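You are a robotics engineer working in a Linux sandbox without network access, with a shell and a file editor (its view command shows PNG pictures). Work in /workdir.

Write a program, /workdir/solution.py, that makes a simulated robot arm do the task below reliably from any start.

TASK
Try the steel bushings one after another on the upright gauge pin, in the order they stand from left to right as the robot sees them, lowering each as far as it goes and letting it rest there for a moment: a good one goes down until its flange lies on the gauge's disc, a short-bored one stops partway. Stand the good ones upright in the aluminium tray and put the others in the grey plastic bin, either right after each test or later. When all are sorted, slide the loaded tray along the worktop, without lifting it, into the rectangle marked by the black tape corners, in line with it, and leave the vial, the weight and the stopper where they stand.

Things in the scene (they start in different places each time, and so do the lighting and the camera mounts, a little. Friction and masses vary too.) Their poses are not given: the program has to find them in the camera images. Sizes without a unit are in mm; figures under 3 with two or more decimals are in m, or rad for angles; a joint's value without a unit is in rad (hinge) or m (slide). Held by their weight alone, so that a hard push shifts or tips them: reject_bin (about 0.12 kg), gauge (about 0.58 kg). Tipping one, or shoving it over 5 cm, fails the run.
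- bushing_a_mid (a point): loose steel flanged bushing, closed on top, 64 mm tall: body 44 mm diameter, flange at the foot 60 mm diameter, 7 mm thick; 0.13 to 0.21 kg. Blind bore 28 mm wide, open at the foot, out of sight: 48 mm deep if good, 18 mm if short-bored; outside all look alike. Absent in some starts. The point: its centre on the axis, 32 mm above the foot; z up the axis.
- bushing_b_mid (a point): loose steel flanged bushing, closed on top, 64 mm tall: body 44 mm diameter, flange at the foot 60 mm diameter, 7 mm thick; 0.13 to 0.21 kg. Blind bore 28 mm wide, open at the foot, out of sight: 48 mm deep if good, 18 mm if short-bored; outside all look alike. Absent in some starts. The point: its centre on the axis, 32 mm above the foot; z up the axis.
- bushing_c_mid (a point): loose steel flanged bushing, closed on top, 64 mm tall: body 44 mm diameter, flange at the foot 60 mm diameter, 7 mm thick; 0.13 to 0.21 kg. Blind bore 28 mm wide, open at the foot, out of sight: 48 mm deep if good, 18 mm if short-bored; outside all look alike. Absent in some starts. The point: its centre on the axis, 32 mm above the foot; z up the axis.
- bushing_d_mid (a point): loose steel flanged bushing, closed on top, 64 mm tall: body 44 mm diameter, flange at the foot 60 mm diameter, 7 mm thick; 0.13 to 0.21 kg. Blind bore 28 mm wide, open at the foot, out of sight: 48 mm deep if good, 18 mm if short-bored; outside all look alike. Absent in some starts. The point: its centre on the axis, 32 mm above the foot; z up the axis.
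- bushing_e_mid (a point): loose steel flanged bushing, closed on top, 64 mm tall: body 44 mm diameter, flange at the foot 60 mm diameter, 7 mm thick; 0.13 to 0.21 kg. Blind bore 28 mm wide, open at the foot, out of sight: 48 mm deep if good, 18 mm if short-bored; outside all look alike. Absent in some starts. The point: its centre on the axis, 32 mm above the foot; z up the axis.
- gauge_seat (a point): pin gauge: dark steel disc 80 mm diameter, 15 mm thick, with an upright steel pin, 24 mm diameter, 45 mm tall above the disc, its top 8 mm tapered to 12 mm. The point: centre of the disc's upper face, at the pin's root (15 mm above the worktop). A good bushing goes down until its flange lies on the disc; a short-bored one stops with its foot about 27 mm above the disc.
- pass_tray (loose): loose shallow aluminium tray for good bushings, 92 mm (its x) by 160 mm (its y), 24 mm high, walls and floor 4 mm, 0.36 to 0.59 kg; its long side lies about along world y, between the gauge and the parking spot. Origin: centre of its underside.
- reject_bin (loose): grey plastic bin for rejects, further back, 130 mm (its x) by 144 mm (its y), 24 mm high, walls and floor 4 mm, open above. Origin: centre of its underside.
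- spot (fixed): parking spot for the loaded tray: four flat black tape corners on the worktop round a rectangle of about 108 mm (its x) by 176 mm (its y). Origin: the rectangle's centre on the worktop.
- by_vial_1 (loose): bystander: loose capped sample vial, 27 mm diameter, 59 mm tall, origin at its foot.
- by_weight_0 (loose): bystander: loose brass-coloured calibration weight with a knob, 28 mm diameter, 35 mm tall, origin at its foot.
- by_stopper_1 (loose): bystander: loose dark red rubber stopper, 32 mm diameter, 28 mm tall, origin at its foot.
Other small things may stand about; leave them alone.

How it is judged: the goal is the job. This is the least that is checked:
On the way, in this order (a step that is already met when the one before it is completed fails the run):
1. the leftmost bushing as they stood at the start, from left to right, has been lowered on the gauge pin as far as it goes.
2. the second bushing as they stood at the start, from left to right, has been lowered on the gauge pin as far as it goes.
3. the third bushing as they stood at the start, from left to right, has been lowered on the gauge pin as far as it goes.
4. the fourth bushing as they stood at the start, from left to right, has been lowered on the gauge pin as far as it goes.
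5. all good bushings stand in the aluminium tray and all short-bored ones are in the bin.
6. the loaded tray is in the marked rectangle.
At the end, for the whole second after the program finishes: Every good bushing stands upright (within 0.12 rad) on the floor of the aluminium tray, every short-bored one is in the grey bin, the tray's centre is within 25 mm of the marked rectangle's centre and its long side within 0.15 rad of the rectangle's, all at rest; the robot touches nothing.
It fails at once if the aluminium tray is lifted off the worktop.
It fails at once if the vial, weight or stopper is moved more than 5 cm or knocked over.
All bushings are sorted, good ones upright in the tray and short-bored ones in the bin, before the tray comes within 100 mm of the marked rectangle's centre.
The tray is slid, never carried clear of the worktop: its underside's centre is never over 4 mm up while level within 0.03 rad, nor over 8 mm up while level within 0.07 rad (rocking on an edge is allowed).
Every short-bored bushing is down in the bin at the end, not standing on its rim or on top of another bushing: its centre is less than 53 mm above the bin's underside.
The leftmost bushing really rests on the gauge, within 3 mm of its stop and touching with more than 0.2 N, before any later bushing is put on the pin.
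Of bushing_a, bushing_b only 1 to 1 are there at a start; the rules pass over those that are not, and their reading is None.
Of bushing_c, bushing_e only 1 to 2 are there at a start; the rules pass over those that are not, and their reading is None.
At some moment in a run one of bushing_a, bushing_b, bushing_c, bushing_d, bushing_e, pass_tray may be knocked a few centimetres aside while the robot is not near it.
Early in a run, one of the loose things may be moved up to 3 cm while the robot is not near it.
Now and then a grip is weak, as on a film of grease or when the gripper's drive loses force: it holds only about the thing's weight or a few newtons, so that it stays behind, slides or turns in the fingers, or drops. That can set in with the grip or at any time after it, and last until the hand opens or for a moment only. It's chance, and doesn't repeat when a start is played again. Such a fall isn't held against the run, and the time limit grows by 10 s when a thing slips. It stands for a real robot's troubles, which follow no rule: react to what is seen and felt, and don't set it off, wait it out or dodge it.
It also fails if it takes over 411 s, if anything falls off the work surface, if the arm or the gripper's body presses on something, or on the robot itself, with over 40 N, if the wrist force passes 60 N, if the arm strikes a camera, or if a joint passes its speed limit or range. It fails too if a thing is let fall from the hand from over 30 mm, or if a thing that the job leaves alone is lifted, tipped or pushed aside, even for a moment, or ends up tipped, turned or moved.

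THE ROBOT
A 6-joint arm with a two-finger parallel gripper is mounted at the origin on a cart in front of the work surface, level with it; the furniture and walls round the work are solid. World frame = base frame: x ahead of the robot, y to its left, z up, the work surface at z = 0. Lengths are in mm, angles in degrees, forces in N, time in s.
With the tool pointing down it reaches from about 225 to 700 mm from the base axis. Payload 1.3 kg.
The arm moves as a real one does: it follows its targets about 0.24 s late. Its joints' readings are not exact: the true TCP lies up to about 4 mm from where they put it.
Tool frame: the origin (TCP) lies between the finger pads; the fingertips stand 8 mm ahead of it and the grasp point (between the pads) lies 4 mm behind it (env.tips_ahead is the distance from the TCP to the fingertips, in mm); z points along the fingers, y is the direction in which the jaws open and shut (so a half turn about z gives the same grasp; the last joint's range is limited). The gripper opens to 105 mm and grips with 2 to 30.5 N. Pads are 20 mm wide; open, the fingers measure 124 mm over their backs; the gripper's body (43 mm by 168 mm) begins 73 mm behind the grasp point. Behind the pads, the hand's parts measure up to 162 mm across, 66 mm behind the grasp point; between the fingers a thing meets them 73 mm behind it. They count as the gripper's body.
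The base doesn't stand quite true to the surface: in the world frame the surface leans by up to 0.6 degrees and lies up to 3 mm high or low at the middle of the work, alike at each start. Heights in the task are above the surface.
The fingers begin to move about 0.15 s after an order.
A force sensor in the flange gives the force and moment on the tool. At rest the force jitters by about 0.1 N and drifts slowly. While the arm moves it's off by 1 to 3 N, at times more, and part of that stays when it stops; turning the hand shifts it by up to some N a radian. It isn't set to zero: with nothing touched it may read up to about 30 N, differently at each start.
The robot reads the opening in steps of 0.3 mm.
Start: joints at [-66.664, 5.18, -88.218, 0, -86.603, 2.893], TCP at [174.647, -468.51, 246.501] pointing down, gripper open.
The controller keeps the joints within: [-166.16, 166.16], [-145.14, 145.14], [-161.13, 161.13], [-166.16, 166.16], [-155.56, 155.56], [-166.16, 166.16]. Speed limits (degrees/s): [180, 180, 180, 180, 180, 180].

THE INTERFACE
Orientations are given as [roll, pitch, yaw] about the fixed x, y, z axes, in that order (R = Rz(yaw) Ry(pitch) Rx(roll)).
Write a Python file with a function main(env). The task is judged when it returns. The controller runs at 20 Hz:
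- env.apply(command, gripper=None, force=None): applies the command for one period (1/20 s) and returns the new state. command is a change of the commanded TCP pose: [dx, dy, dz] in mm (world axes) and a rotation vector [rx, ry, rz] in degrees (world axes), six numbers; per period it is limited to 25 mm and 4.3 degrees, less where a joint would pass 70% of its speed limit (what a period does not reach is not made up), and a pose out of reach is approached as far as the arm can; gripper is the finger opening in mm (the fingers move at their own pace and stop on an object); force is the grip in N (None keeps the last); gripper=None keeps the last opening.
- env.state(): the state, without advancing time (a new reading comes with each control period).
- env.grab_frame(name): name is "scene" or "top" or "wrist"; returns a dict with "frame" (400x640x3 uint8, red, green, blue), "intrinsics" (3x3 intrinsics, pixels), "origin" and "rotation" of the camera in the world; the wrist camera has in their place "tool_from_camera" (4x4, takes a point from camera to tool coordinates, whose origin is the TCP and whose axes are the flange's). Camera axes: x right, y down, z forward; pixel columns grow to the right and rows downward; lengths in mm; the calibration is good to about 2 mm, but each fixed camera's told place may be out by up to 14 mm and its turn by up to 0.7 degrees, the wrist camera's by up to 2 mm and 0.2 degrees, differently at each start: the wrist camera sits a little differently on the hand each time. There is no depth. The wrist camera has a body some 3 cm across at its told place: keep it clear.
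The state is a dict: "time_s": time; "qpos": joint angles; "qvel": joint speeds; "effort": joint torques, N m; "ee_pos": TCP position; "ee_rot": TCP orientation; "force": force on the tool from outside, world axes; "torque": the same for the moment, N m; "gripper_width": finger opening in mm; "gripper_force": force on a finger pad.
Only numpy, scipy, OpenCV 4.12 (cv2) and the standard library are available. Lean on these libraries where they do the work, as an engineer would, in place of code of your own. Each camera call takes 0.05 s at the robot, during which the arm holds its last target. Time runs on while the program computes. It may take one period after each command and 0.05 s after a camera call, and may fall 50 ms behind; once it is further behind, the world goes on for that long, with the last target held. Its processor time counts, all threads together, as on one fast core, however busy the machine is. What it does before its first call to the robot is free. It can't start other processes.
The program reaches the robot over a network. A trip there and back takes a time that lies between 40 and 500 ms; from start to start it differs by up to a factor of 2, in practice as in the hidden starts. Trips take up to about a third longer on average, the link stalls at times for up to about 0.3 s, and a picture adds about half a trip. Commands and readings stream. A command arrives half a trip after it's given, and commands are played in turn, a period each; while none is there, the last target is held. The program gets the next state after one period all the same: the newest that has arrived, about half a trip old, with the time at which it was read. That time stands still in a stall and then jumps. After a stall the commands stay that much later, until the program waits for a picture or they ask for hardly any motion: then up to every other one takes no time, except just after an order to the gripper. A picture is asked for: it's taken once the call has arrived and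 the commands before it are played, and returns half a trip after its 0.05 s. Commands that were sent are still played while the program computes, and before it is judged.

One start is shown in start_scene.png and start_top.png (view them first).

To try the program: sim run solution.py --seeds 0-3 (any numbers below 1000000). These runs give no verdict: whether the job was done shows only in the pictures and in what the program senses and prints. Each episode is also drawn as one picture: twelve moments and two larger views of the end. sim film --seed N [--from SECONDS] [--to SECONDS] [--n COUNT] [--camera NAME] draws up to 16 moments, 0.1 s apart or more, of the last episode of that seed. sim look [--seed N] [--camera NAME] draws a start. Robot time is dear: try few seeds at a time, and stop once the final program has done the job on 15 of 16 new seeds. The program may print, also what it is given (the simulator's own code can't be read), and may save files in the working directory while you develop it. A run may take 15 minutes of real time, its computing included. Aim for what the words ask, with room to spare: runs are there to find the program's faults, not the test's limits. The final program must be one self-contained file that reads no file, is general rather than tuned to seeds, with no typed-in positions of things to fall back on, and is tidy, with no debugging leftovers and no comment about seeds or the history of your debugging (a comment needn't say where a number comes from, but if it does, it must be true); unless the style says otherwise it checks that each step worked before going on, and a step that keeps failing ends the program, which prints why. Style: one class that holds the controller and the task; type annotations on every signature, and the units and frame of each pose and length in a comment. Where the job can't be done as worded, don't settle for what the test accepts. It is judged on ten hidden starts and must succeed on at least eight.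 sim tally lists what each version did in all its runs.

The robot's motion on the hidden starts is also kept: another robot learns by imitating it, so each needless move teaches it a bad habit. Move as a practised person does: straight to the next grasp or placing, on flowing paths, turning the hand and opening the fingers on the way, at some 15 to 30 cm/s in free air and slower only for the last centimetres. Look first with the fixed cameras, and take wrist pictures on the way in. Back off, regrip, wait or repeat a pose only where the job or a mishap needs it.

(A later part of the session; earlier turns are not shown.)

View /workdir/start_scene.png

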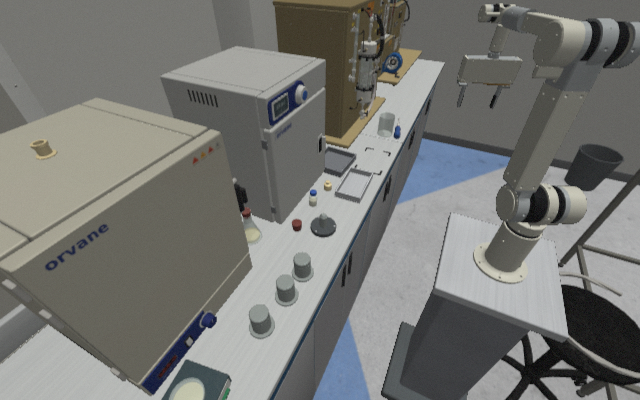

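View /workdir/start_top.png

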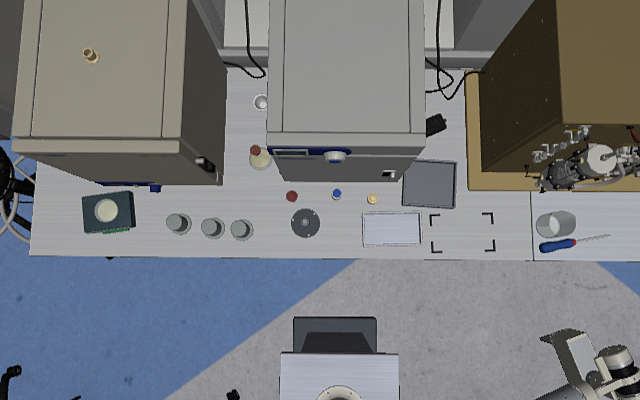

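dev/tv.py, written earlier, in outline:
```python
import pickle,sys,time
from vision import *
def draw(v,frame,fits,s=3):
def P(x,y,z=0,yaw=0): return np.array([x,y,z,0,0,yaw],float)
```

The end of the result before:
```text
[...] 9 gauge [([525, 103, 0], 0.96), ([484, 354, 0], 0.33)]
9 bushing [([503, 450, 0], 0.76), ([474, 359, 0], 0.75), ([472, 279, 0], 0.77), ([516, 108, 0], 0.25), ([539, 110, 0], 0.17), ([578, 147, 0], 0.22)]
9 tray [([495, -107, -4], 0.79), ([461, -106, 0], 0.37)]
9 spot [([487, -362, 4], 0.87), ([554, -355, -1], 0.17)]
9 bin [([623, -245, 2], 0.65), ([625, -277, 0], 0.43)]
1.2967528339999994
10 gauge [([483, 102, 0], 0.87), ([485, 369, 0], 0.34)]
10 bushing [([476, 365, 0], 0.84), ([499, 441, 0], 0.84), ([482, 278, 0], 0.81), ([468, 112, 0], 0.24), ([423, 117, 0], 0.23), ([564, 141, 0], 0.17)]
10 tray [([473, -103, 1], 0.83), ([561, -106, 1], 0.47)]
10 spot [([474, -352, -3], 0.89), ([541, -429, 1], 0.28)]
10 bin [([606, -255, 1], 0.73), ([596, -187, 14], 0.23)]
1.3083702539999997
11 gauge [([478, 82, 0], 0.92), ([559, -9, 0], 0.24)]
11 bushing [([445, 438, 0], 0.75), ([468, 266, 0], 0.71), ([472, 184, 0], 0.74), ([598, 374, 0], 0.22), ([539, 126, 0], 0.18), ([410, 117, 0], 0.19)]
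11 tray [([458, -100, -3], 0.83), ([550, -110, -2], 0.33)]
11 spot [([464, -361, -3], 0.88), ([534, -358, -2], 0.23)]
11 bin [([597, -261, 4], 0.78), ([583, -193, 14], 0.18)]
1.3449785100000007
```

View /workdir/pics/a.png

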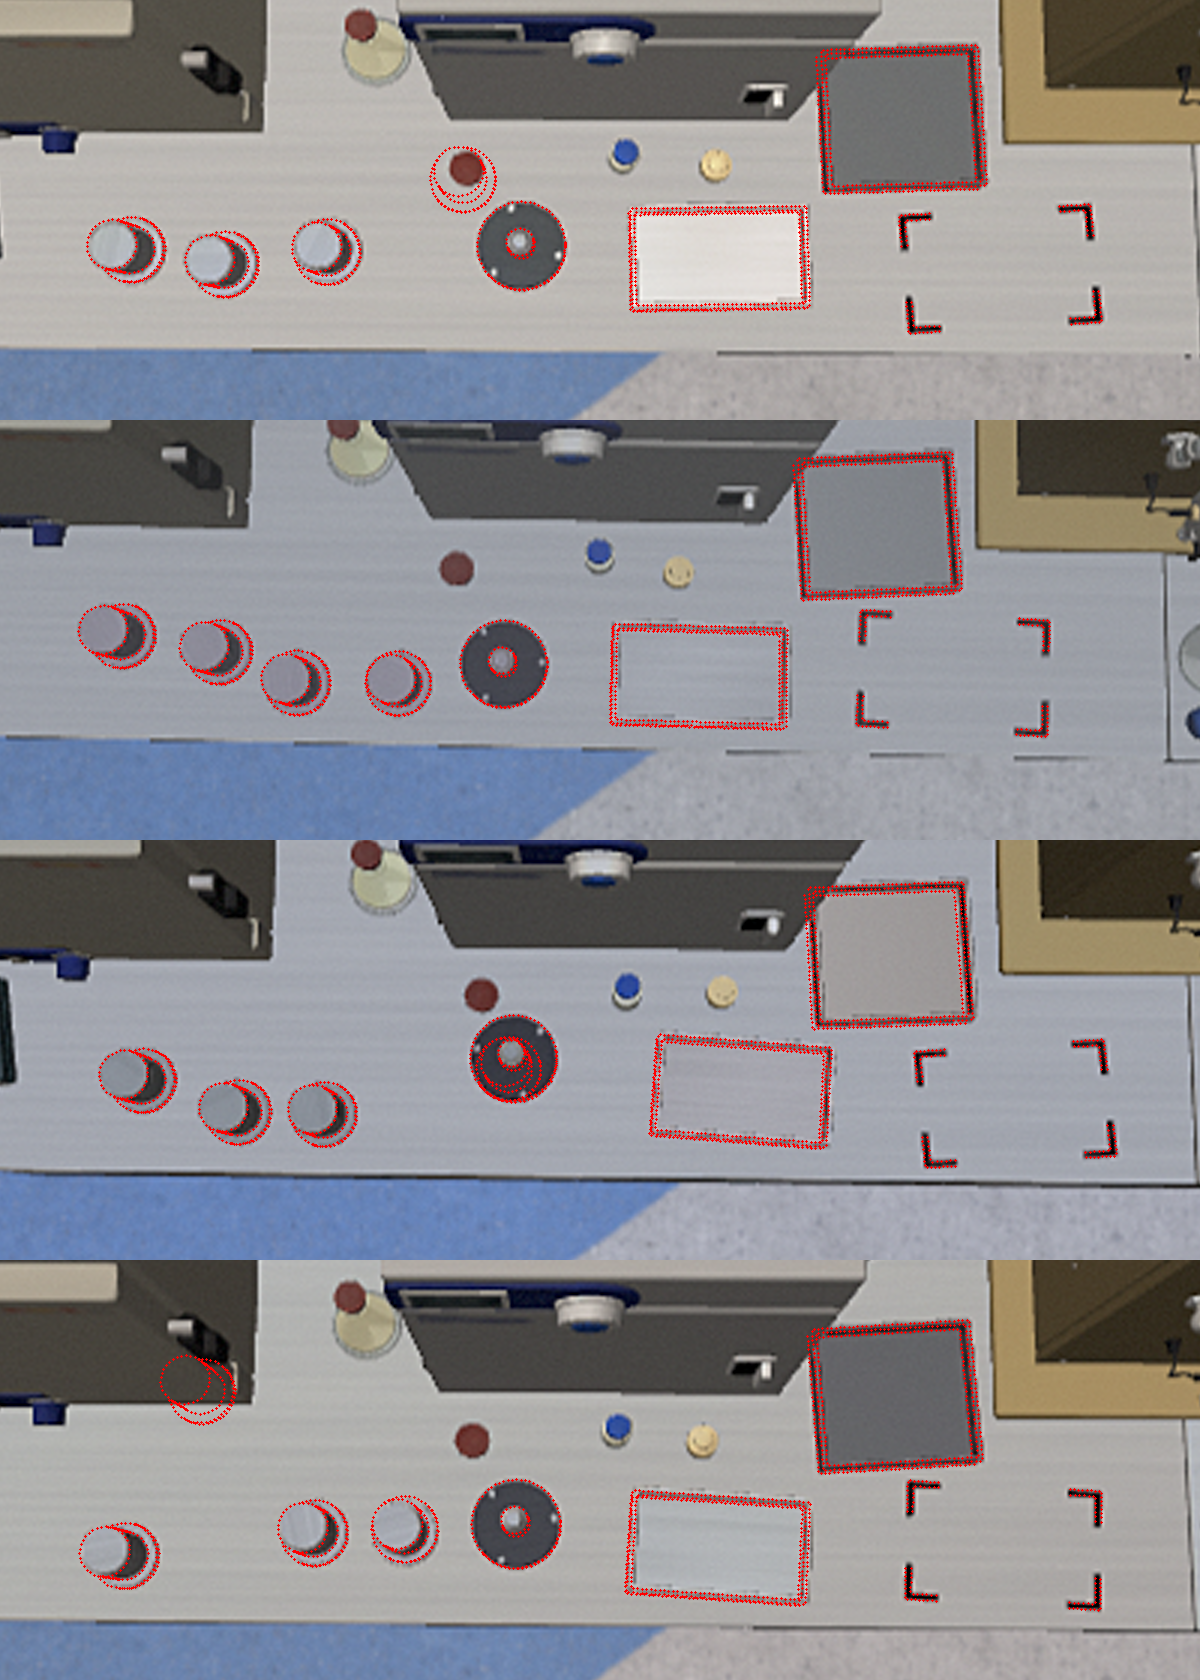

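```bash
cd /workdir; cat > dev/tw.py <<'E'
import sys; sys.path.insert(0,'dev')
from tv import *
import itertools
def fingers(v,s):
    R=turn(s['ee_rot']);h=s['gripper_width']/2
    for sg in (-1,1):
        for box in (((-12,12),(h-1,h+11),(-30,9)),((-14,14),(h,h+14),(-66,-30)),((-20,20),(h,h+70),(-80,-56))):
            hide(v,(np.array(list(itertools.product(*box)))*[1,sg,1])@R.T+s['ee_pos'])
    v.hidden[392:]=1
if __name__=='__main__':
 ims=[]
 for e in (0,1):
  log,pics=pickle.load(open(f'data/e{e}.pkl','rb'))
  f=pics[0][2]; v=make_view(f,f['origin'],turn(f['rotation'])); things=[]
  for kind,p,r,yaws,n,free in (('gauge',P(500,0),(120,400),[0],1,[0,1]),('bushing',P(500,330),(100,220),[0],4,[0,1]),('tray',P(500,-100),(60,90),np.arange(-12,13,4),1,[0,1,5]),('spot',P(500,-340),(60,90),np.arange(-12,13,4),1,[0,1,5]),('bin',P(620,-240),(60,90),np.arange(-12,13,4),1,[0,1,5])):
    things+=[(kind,refine(v,kind,q,free).pose) for q in search(v,kind,p,r,yaws,n,grid=4)]
  for kind,p in things:
    print(kind,p)
    for i,(t,n,f,s) in enumerate(pics):
      if n!='wrist':continue
      v=wview(f,s);fingers(v,s);q=project(v,p[:3])
      if not(0<q[0]<640 and 0<q[1]<400):continue
      t0=time.process_time();rot=kind in HALF
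      c=search(v,kind,p,(35,35),[-4,0,4] if rot else [0])[0]
      a=refine(v,kind,c,[0,1]+[5]*rot); b=refine(v,kind,a.pose,[0,1,2]+[5]*rot)
      print('   ',i,t[:5],a.pose[[0,1,5]],b.pose[[0,1,2,5]],'%.2f %.2f %.2f t=%.3f'%(b.seen,a.match,b.match,time.process_time()-t0))
      if t=='still' and (kind,i) in (('tray',10),('spot',2),('gauge',14),('bin',2)) and e==1:
        fr=f['frame'].copy(); fr[...,1]+=v.hidden*40; ims.append(draw(v,fr*1,[(kind,b)],1.5))
 cv2.imwrite('pics/a.png',np.vstack([np.hstack(ims[:2]),np.hstack(ims[2:4])]))
E
python3 dev/tw.py
```

View /workdir/pics/a.png

```text
gauge [477.1  79.7   0.    0.    0.    0. ]
    1 movin [442.1  44.7   0. ] [442.1  44.7   0.    0. ] 0.00 0.00 0.00 t=0.024
    2 still [442.1  44.7   0. ] [442.1  44.7   0.    0. ] 0.00 0.00 0.00 t=0.022
    5 movin [512.1  57.2   0. ] [512.1  57.2   0.    0. ] 0.01 0.00 0.00 t=0.023
    9 movin [444.2  49.9   0. ] [444.2  50.1  -0.4   0. ] 0.25 0.18 0.19 t=0.021
    10 still [477.6  68.3   0. ] [477.5  68.6  -0.2   0. ] 0.11 0.33 0.30 t=0.022
    13 movin [479.7  95.    0. ] [478.8  96.   -3.8   0. ] 1.00 0.79 0.96 t=0.022
    14 still [479.3  81.9   0. ] [478.6  82.4  -3.    0. ] 1.00 0.92 0.91 t=0.020
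    25 still [479.7  83.1   0. ] [480.   83.6  -3.6   0. ] 1.00 0.88 0.86 t=0.020
bushing [494.  436.5   0.    0.    0.    0. ]
    17 movin [499.7 452.5   0. ] [499.6 458.6  -6.4   0. ] 0.18 0.94 0.85 t=0.022
    18 still [517.9 431.5   0. ] [517.6 431.3  -0.2   0. ] 0.42 0.00 0.00 t=0.022
    21 movin [509.4 413.7   0. ] [508.  414.5   3.    0. ] 1.00 0.09 0.08 t=0.021
    22 still [518.6 471.4   0. ] [519.2 468.7   8.9   0. ] 0.96 0.22 0.22 t=0.023
bushing [481.5 345.2   0.    0.    0.    0. ]
    13 movin [516.4 312.8   0. ] [516.3 312.8   0.1   0. ] 0.05 0.00 0.00 t=0.023
    14 still [516.9 309.9   0. ] [516.9 309.7  -0.2   0. ] 0.15 0.00 0.00 t=0.023
    17 movin [486.7 361.1   0. ] [486.3 362.2  -2.4   0. ] 0.62 0.92 0.97 t=0.021
    18 still [486.8 349.3   0. ] [485.9 351.   -4.8   0. ] 0.71 0.89 0.96 t=0.022
    21 movin [487.  368.2   0. ] [486.9 368.1  -2.4   0. ] 1.00 0.94 1.00 t=0.021
    22 still [487.8 349.1   0. ] [487.6 348.9  -2.2   0. ] 1.00 0.94 1.00 t=0.021
    25 still [465.1 321.9   0. ] [465.1 328.   -7.8   0. ] 0.55 0.40 0.42 t=0.022
bushing [457.  177.5   0.    0.    0.    0. ]
    13 movin [460.2 193.3   0. ] [457.3 197.9  -8.9   0. ] 0.54 0.86 0.94 t=0.020
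    14 still [459.4 180.3   0. ] [458.1 182.1  -4.5   0. ] 0.69 0.79 0.92 t=0.021
    17 movin [460.7 191.9   0. ] [460.4 191.7  -1.4   0. ] 1.00 0.90 0.94 t=0.021
    18 still [461.  180.2   0. ] [460.7 180.   -1.1   0. ] 1.00 0.83 0.88 t=0.020
    25 still [460.5 181.4   0. ] [460.6 182.4  -2.8   0. ] 1.00 0.83 0.87 t=0.022
bushing [455. 271.   0.   0.   0.   0.]
    13 movin [441.1 238.6   0. ] [437.2 244.9  -9.2   0. ] 0.33 0.47 0.46 t=0.022
    14 still [456.7 276.5   0. ] [456.7 276.5  -0.2   0. ] 0.09 0.88 1.00 t=0.022
    17 movin [458.9 285.6   0. ] [459.  285.7  -0.8   0. ] 1.00 0.87 0.85 t=0.023
    18 still [459.4 273.8   0. ] [458.9 274.1  -1.5   0. ] 1.00 0.90 0.95 t=0.022
    21 movin [458.3 292.9   0. ] [457.4 291.9  -4.7   0. ] 1.00 0.79 0.92 t=0.023
    22 still [458.9 273.8   0. ] [457.6 272.   -5.5   0. ] 0.70 0.87 0.88 t=0.022
    25 still [459.1 276.1   0. ] [459.2 278.5  -4.    0. ] 0.89 0.80 0.82 t=0.020
tray [470.2 -99.1   0.    0.    0.    0. ]
    1 movin [474.9 -94.5   0.3] [474.9 -94.4  -0.1   0.3] 0.40 0.43 0.43 t=0.034
    2 still [471.  -98.5  -1.1] [ 470.9 -101.1    4.1   -1. ] 0.38 0.62 0.71 t=0.032
    5 movin [476.  -88.5  -0.4] [475.6 -87.4  -3.2  -0.8] 0.71 0.87 0.92 t=0.034
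    6 still [471.5 -99.5  -0.6] [471.6 -99.7   0.9  -0.6] 0.79 0.90 0.94 t=0.033
    9 movin [474.4 -81.8  -0.5] [474.5 -81.9   0.4  -0.5] 0.90 0.98 0.98 t=0.034
    10 still [472.2 -99.9  -0.1] [473.1 -99.6   3.   -0.6] 0.91 0.70 0.99 t=0.033
    27 still [ 471.8 -101.    -0.5] [ 472.4 -101.2    2.4   -0.5] 1.00 0.79 0.88 t=0.031
spot [ 481.  -337.7    0.     0.     0.    -1.7]
    1 movin [ 486.4 -329.2   -1.2] [ 486.4 -328.9   -1.8   -1.2] 1.00 0.99 1.00 t=0.024
    2 still [ 477.4 -334.4   -2.1] [ 477.5 -334.4    0.3   -2.1] 1.00 1.00 1.00 t=0.023
    5 movin [ 481.6 -323.    -1.1] [ 481.7 -323.     0.8   -1. ] 0.74 0.52 0.55 t=0.025
    6 still [ 477.9 -335.3   -2.1] [ 478.1 -335.2    0.8   -2. ] 0.69 0.96 0.96 t=0.025
    27 still [ 478.5 -337.    -2. ] [ 478.5 -336.8    0.7   -2. ] 1.00 0.99 1.00 t=0.022
bin [ 615.2 -263.6    0.     0.     0.     4. ]
    1 movin [ 621.4 -254.2    4.3] [ 621.2 -254.4    0.4    4.4] 0.57 0.92 0.94 t=0.035
    2 still [ 614.3 -260.9    3.4] [ 613.6 -261.9    2.2    3.4] 0.65 0.68 0.92 t=0.036
gauge [519.1  95.4   0.    0.    0.    0. ]
    5 movin [545.6  58.6   0. ] [545.5  58.7   0.1   0. ] 0.11 0.05 0.05 t=0.023
    6 still [551.4  60.8   0. ] [551.4  60.8   0.    0. ] 0.10 0.05 0.05 t=0.024
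    9 movin [507.4 112.8   0. ] [507.4 114.   -1.2   0. ] 0.09 1.00 1.00 t=0.021
    10 still [505.7  90.6   0. ] [506.4 105.9 -18.2   0. ] 0.25 0.70 0.96 t=0.022
    13 movin [506.9 109.    0. ] [506.5 109.8  -6.6   0. ] 1.00 0.60 0.94 t=0.020
    14 still [506.4  90.7   0. ] [506.3  90.9  -4.5   0. ] 1.00 0.71 0.96 t=0.022
    25 still [508.1  92.1   0. ] [508.8  92.9  -6.9   0. ] 1.00 0.68 0.93 t=0.022
bushing [495.4 448.8   0.    0.    0.    0. ]
    17 movin [456.2 418.6   0. ] [458.2 415.2   5.1   0. ] 0.29 0.31 0.35 t=0.024
    18 still [483.7 437.6   0. ] [483.7 437.7  -0.    0. ] 0.06 0.82 0.82 t=0.022
    21 movin [482.7 463.2   0. ] [482.2 464.3  -5.8   0. ] 1.00 0.76 0.95 t=0.022
    22 still [483.6 441.8   0. ] [483.2 442.3  -4.3   0. ] 1.00 0.86 0.99 t=0.024
bushing [488.3 276.7   0.    0.    0.    0. ]
    13 movin [488.3 242.3   0. ] [488.6 238.7   4.9   0. ] 0.13 0.72 0.71 t=0.022
    14 still [490.6 242.3   0. ] [490.4 242.6  -0.4   0. ] 0.17 0.17 0.13 t=0.023
    17 movin [475.7 289.2   0. ] [475.1 290.   -4.3   0. ] 1.00 0.84 0.98 t=0.022
    18 still [476. 271.   0.] [475.7 271.3  -3.2   0. ] 1.00 0.88 0.99 t=0.026
    21 movin [476.  294.1   0. ] [474.9 292.7  -4.1   0. ] 0.82 0.63 0.75 t=0.022
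    22 still [475.9 271.5   0. ] [473.6 268.2  -9.6   0. ] 0.59 0.82 0.93 t=0.023
    25 still [476.9 272.3   0. ] [477.3 275.4  -5.2   0. ] 0.90 0.82 0.87 t=0.020
bushing [510.7 191.3   0.    0.    0.    0. ]
    13 movin [498.4 204.    0. ] [498.  211.  -12.3   0. ] 0.37 0.81 0.94 t=0.022
    14 still [497.8 186.    0. ] [497.8 186.3  -0.6   0. ] 0.68 0.94 0.95 t=0.022
    17 movin [497.5 204.8   0. ] [497.5 204.7  -4.    0. ] 1.00 0.82 0.99 t=0.019
    18 still [498.1 186.7   0. ] [498.  186.5  -3.3   0. ] 1.00 0.87 1.00 t=0.020
    25 still [499.2 187.3   0. ] [500.  189.7  -6.2   0. ] 0.95 0.78 0.94 t=0.022
bushing [481.9 362.1   0.    0.    0.    0. ]
    17 movin [469.5 373.9   0. ] [466.8 378.4  -8.7   0. ] 0.54 0.77 0.97 t=0.022
    18 still [469.4 355.9   0. ] [467.6 358.9  -7.3   0. ] 0.64 0.80 0.99 t=0.021
    21 movin [469.1 377.7   0. ] [468.6 377.7  -4.5   0. ] 1.00 0.84 0.96 t=0.022
    22 still [469.7 356.6   0. ] [469.4 356.4  -3.9   0. ] 1.00 0.85 0.97 t=0.023
tray [ 488.9 -101.2    0.     0.     0.    -3.8]
    1 movin [ 482.4 -104.    -3.3] [ 483.2 -102.8   -2.1   -2.7] 0.46 0.65 0.89 t=0.031
    2 still [ 477.  -108.6   -3.9] [ 476.9 -108.7    0.2   -3.9] 0.43 0.88 0.88 t=0.030
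    5 movin [483.1 -93.6  -3.8] [483.  -91.4  -7.1  -3.9] 0.73 0.68 0.85 t=0.031
    6 still [ 478.  -108.3   -3.9] [ 477.8 -108.4    0.1   -3.8] 0.79 0.87 0.90 t=0.035
    9 movin [481.4 -85.5  -3.8] [481.2 -85.6  -1.2  -3.8] 0.90 0.81 0.81 t=0.034
    10 still [ 478.3 -108.    -3.8] [ 478.5 -108.1    0.9   -3.8] 0.95 0.99 0.98 t=0.033
    27 still [ 478.1 -110.3   -3.8] [ 477.7 -110.2   -0.4   -3.8] 1.00 0.84 0.93 t=0.029
spot [ 494.  -340.     0.     0.     0.     0.8]
    1 movin [ 489.6 -337.     2. ] [ 489.5 -337.4   -3.7    1.7] 0.96 0.55 1.00 t=0.030
    2 still [ 479.8 -343.4    0.7] [ 479.8 -343.3   -1.6    0.7] 0.99 0.96 0.99 t=0.028
    5 movin [ 487.4 -326.4    0.5] [ 488.2 -326.6    2.7    0.6] 0.66 0.66 0.73 t=0.026
    6 still [ 480.4 -343.8    0.7] [ 480.1 -343.8   -1.1    0.7] 0.61 1.00 0.98 t=0.024
    27 still [ 480.6 -346.3    0.8] [ 480.6 -346.5   -0.4    0.8] 1.00 1.00 0.99 t=0.022
bin [ 620.9 -243.2    0.     0.     0.     3.1]
    1 movin [ 615.  -239.8    3.8] [ 615.4 -239.1   -1.5    3.8] 0.65 0.87 0.87 t=0.035
    2 still [ 607.6 -246.8    2.9] [ 607.5 -247.     0.4    2.9] 0.72 0.87 0.88 t=0.034
```

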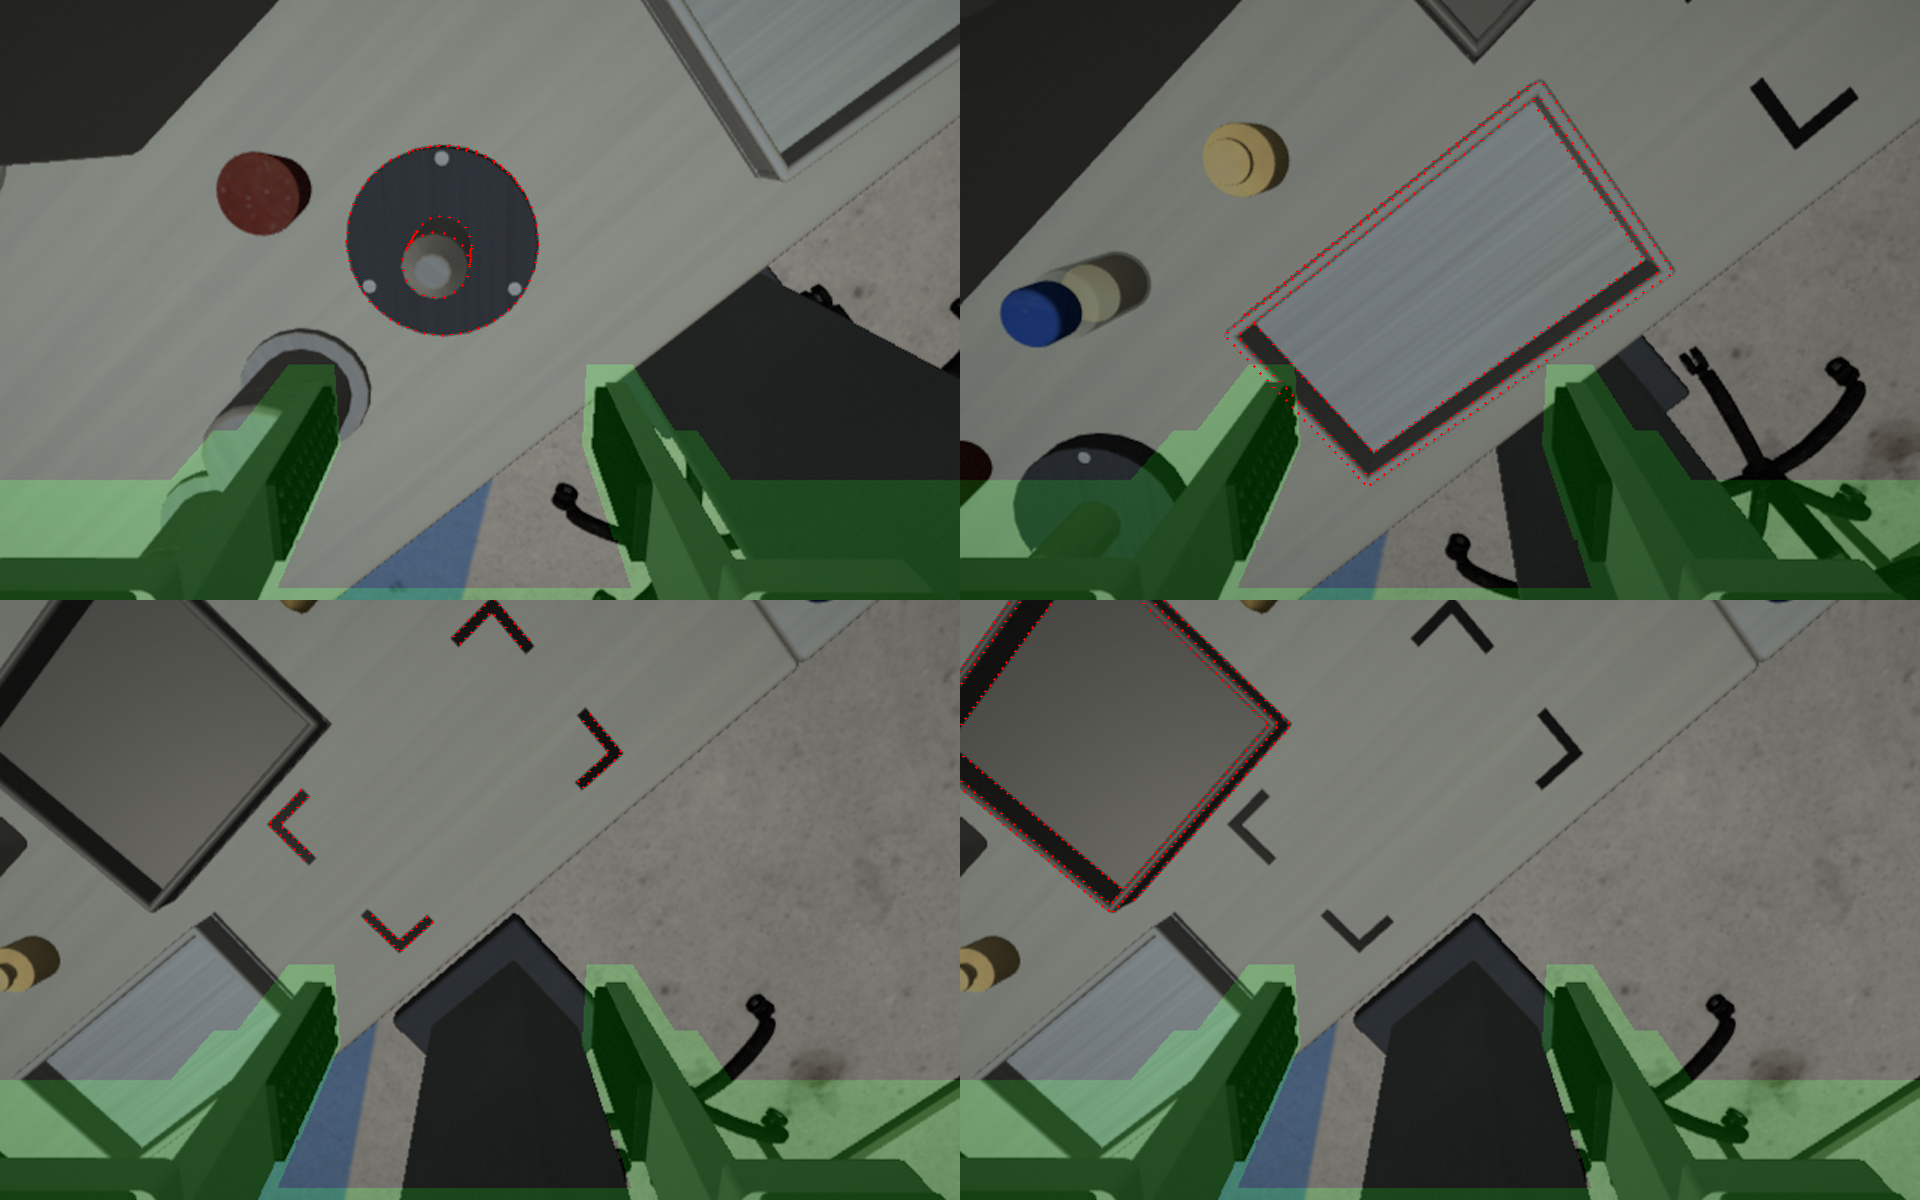

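```bash
cd /workdir; cat > dev/rec.py <<'E'

# ---- development recorder
import pickle as _pk, os as _os, time as _tm
class _Rec:
    def __init__(s, env): s.env=env; s.log=[]; s.pics=[]; s.tips_ahead=env.tips_ahead; s.cmd=np.zeros(3); s.g=None; s.f=None
    def state(s): return s.env.state()
    def apply(s,c,gripper=None,force=None):
        st=s.env.apply(c,gripper,force); s.cmd=s.cmd+np.asarray(c)[:3]
        s.g=gripper if gripper is not None else s.g; s.f=force if force is not None else s.f
        s.log.append((s.cmd+[174.647,-468.51,246.501],st,s.g,s.f)); return st
    def grab_frame(s,n):
        f=s.env.grab_frame(n); s.pics.append((n,f,s.env.state())); return f
_main=main
def main(env):
    r=_Rec(env); q=env.state()['force']
    tag='%d'%(abs(q[0]*1000)%100000)
    print('REC',tag)
    try: _main(r)
    finally: _pk.dump((r.log,r.pics),open(f'/workdir/data/r{tag}.pkl','wb'))
E
cat > dev/t1.py <<'E'
def P(x,y,z=0,yaw=0): return np.array([x,y,z,0,0,yaw],float)
def main(env):
    s=env.state(); pos=s['ee_pos'].copy(); R=Rotation.from_euler('xyz',s['ee_rot'],degrees=True)
    def go(legs,yaw=-42,g=None,f=None):
        nonlocal pos,R
        vs=[];p=pos
        for q,v in legs:
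            q=np.array(q,float);n=max(1,int(np.ceil(np.linalg.norm(q-p)/v*20)));vs+=[(q-p)/n]*n;p=q
        vs=np.array(vs);k=np.hanning(11)[1:-1];k/=k.sum()
        vs=np.stack([np.convolve(vs[:,i],k) for i in range(3)],1); vs=np.r_[vs,np.zeros((1,3))]
        vs=vs+2.2*np.diff(vs,axis=0,prepend=0)
        R1=Rotation.from_euler('xyz',[180,0,yaw],degrees=True);rv=(R1*R.inv()).as_rotvec(degrees=True)
        w=np.hanning(int(len(vs)*.7));w=np.r_[w/w.sum(),np.zeros(len(vs))]
        for i,d in enumerate(vs): env.apply(np.r_[d,rv*w[i]],g,f)
        pos=p;R=R1
    def wait(n,g=None,f=None):
        for i in range(n): s=env.apply(np.zeros(6),g,f)
        return s
    def look():
        wait(4);f=env.grab_frame('wrist');s=env.state();Rm=turn(s['ee_rot']);T=np.array(f['tool_from_camera']);print('resid',s['ee_pos']-pos)
        return make_view(f,s['ee_pos']+Rm@T[:3,3],Rm@T[:3,:3])
    f=env.grab_frame('top');v=make_view(f,f['origin'],turn(f['rotation']))
    G=refine(v,'gauge',search(v,'gauge',P(500,0),(120,400),grid=4)[0],[0,1]).pose
    B=max(search(v,'bushing',P(500,330),(100,220),count=3,grid=4),key=lambda p:p[1])
    go([((B[0]-10,B[1],105),280)],g=68)
    v=look();b=refine(v,'bushing',search(v,'bushing',B,(45,45))[0],[0,1,2]);print(b);G[:2]+=b.pose[:2]-B[:2];b=b.pose
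    go([((b[0],b[1],80),120),((b[0],b[1],b[2]+34),100)]);wait(16,0,10)
    look()
    go([((b[0],b[1],118),150),((G[0]-5,G[1]+5,118),250)])
    v=look();h=P(*(pos-[0,0,34]),-42);h=refine(v,'bushing',h,[0,1,2,4]);print(h,h.pose[:3]-pos);hide_bushing(v,h.pose)
    g=refine(v,'gauge',search(v,'gauge',G,(30,30))[0],[0,1,2]);print(g)
    t=g.pose[:3]-(h.pose[:3]-pos)+[0,0,15]
    go([(t+[0,0,52],60),(t+[0,0,32],50)]);f0=wait(10)['force']
    for z in list(np.arange(30,20,-1))+list(np.arange(4,-8,-1)):
        go([(t+[0,0,z],30)]);s=wait(8);print(z,(s['ee_pos']-pos).round(2),(s['force']-f0).round(1),s['gripper_force'],s['gripper_width'])
        if (s['force']-f0)[2]>25 or (z==21 and (s['force']-f0)[2]>5):break
    v=look();h=P(*(pos-[0,0,34]),-42);h=refine(v,'bushing',h,[0,1,2,4]);print(h,h.pose[:3]-pos)
    go([(t+[0,0,70],100)]);look()
E
cat dev/vision.py dev/t1.py dev/rec.py > dev/run1.py; sim run dev/run1.py --seeds 0-1
```

```text
seed 0: ran (26.3 s, 0.05 s of it while the program computed)
  peaks (forces smoothed over 0.04 s; joint_speed as a share of its limit): {'wrist_N': 18.56, 'joint_speed': 0.29}
  printed:
    REC 4700
    resid [ 0.04466777 -0.21712537  0.79132951]
    namespace(pose=array([492.40298288, 444.11064071,  -4.24858017,   0.        ,
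             0.        ,   0.        ]), seen=np.float64(1.0), match=np.float64(0.9707602339181286))
    resid [0.00959072 0.27669029 0.3779415 ]
    resid [0.07437659 0.14183681 0.49689852]
    namespace(pose=array([488.8066596 ,  91.3665747 ,  85.64135901,   0.        ,
             1.05413008, -42.        ]), seen=np.float64(1.0), match=np.float64(0.8411764705882353)) [ -1.05554917  -0.62244943 -32.35864099]
    namespace(pose=array([497.16514327,  87.16232598,  -3.12186698,   0.        ,
             0.        ,   0.        ]), seen=np.float64(0.5), match=np.float64(0.8941176470588236))
    30 [-0.07 -0.05  0.38] [-0.5  0.6  0. ] 9.994643248523971 43.089999999999996
    29 [-0.08 -0.05  0.49] [-0.4  0.1 -0.1] 9.994492549844836 43.089999999999996
    28 [0.23 0.02 0.76] [-0.6  0.4  1. ] 9.994902101952903 43.089999999999996
    27 [0.79 0.13 1.67] [-2.1  0.4  6.3] 9.995996146262769 43.089999999999996
    26 [1.34 0.25 2.62] [-2.6 -0.3  8.3] 9.99705319680288 43.089999999999996
    25 [1.86 0.36 3.59] [-3.2 -0.6 11.3] 9.998062067497813 43.089999999999996
    24 [2.29 0.44 4.55] [-3.6 -1.1 13.7] 9.999936772146611 43.089999999999996
    23 [2.7  0.27 5.34] [-3.9 -2.1 15.6] 10.006055805715732 42.812
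    22 [ 3.17 -0.01  5.89] [-4.1 -2.6 16.8] 10.005216817241944 42.812
    21 [ 3.56 -0.01  6.65] [-4.9 -2.5 18.2] 10.004398799659953 42.812
    resid [3.75825195 0.07322116 6.64885618]
    namespace(pose=array([499.17776889,  88.61772638,  39.24834242,   0.        ,
             3.4177987 , -42.        ]), seen=np.float64(1.0), match=np.float64(0.8682634730538922)) [  0.95707645   0.83295097 -25.98843159]
    resid [-0.13666303 -0.34877234  0.12810408]
seed 1: ran (37.71 s, 0.21 s of it while the program computed)
  peaks (forces smoothed over 0.04 s; joint_speed as a share of its limit): {'wrist_N': 24.33, 'joint_speed': 0.28}
  printed:
    REC 1148
    resid [ 0.07404739 -0.31726638  1.19395373]
    namespace(pose=array([481.31629834, 445.78697535,  -4.37107652,   0.        ,
             0.        ,   0.        ]), seen=np.float64(1.0), match=np.float64(0.9936305732484076))
    resid [0.14129902 0.10383629 0.33497685]
    resid [0.20137041 0.2187646  0.71641671]
    namespace(pose=array([489.97727426, 104.64412958,  85.55448522,   0.        ,
             0.98078788, -42.        ]), seen=np.float64(1.0), match=np.float64(0.8647058823529412)) [  0.21362653   1.26958987 -32.44551478]
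    namespace(pose=array([491.1968415 ,  97.53787465,  -3.28550995,   0.        ,
             0.        ,   0.        ]), seen=np.float64(0.47953216374269003), match=np.float64(0.8414634146341463))
    30 [-0.07 -0.17  0.37] [-0.2  0.5 -0.7] 9.994967165193884 43.089999999999996
    29 [-0.07 -0.17  0.24] [-0.2  0.7 -0.3] 9.995260204605074 43.089999999999996
    28 [-0.06 -0.12  0.31] [-0.5  0.4 -0.7] 9.994844677266883 43.089999999999996
    27 [-0.11 -0.13  0.28] [-0.8  0.3  0.2] 9.995027440791091 43.089999999999996
    26 [-0.05 -0.12  0.27] [-0.5  0.2  0.1] 9.995086915059801 43.089999999999996
    25 [-0.11 -0.09  0.32] [-0.9  0.2  0.3] 9.99482515474483 43.089999999999996
    24 [-0.07  0.05  0.3 ] [-0.   0.  -0.2] 9.995010463808285 43.089999999999996
    23 [-0.13  0.04  0.23] [-0.4  0.1 -0.5] 9.995088190462411 43.089999999999996
    22 [-0.06  0.05  0.37] [-0.1 -0.4 -0.6] 9.994929024614976 43.089999999999996
    21 [-0.12  0.04  0.36] [-0.4 -0.3 -0.6] 9.995080928329116 43.089999999999996
    4 [-0.06  0.01  0.52] [-0.3  0.5 -0.1] 9.995161236156491 43.089999999999996
    3 [-0.1   0.    0.29] [-0.6  0.5  0.1] 9.994830162931976 43.089999999999996
    2 [-0.09  0.    0.28] [-0.2  0.8  0. ] 9.995013240177286 43.089999999999996
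    1 [ 0.07 -0.1   0.64] [-0.6  0.4  1.1] 9.996407371995701 43.089999999999996
    0 [0.66 0.02 1.58] [-1.7 -0.3  7.3] 10.011170471052537 43.089999999999996
    -1 [1.14 0.12 2.55] [-2.4 -0.3 10.4] 10.023136118616094 43.089999999999996
    -2 [1.53 0.21 3.53] [-3.  -0.5 13.3] 10.038357228040695 43.089999999999996
    -3 [2.02 0.32 4.43] [-3.6 -0.6 16. ] 10.05885977530852 43.367999999999995
    -4 [2.55 0.44 5.31] [-4.3 -0.3 18.5] 10.071143183236018 43.367999999999995
    -5 [2.77 0.48 6.24] [-5.9 -0.5 21.7] 10.080945216041073 43.367999999999995
    -6 [3.34 0.57 7.02] [-6.8 -0.8 24.4] 10.091986413892755 43.367999999999995
    -7 [3.82 0.6  7.43] [-6.3 -1.7 25.1] 10.101100065388948 43.367999999999995
    resid [3.82748698 0.59207286 7.432802  ]
    namespace(pose=array([493.86941297,  98.27432043,  11.22178481,   0.        ,
             1.07038112, -42.        ]), seen=np.float64(1.0), match=np.float64(0.7857142857142857)) [  2.88619801   2.00603565 -25.93822003]
    resid [-0.16964521 -0.12990176  0.14361032]
seed 0 drawn, picture: /workdir/pics/film_16_0.png
seed 1 drawn, picture: /workdir/pics/film_16_1.png
2 run
```

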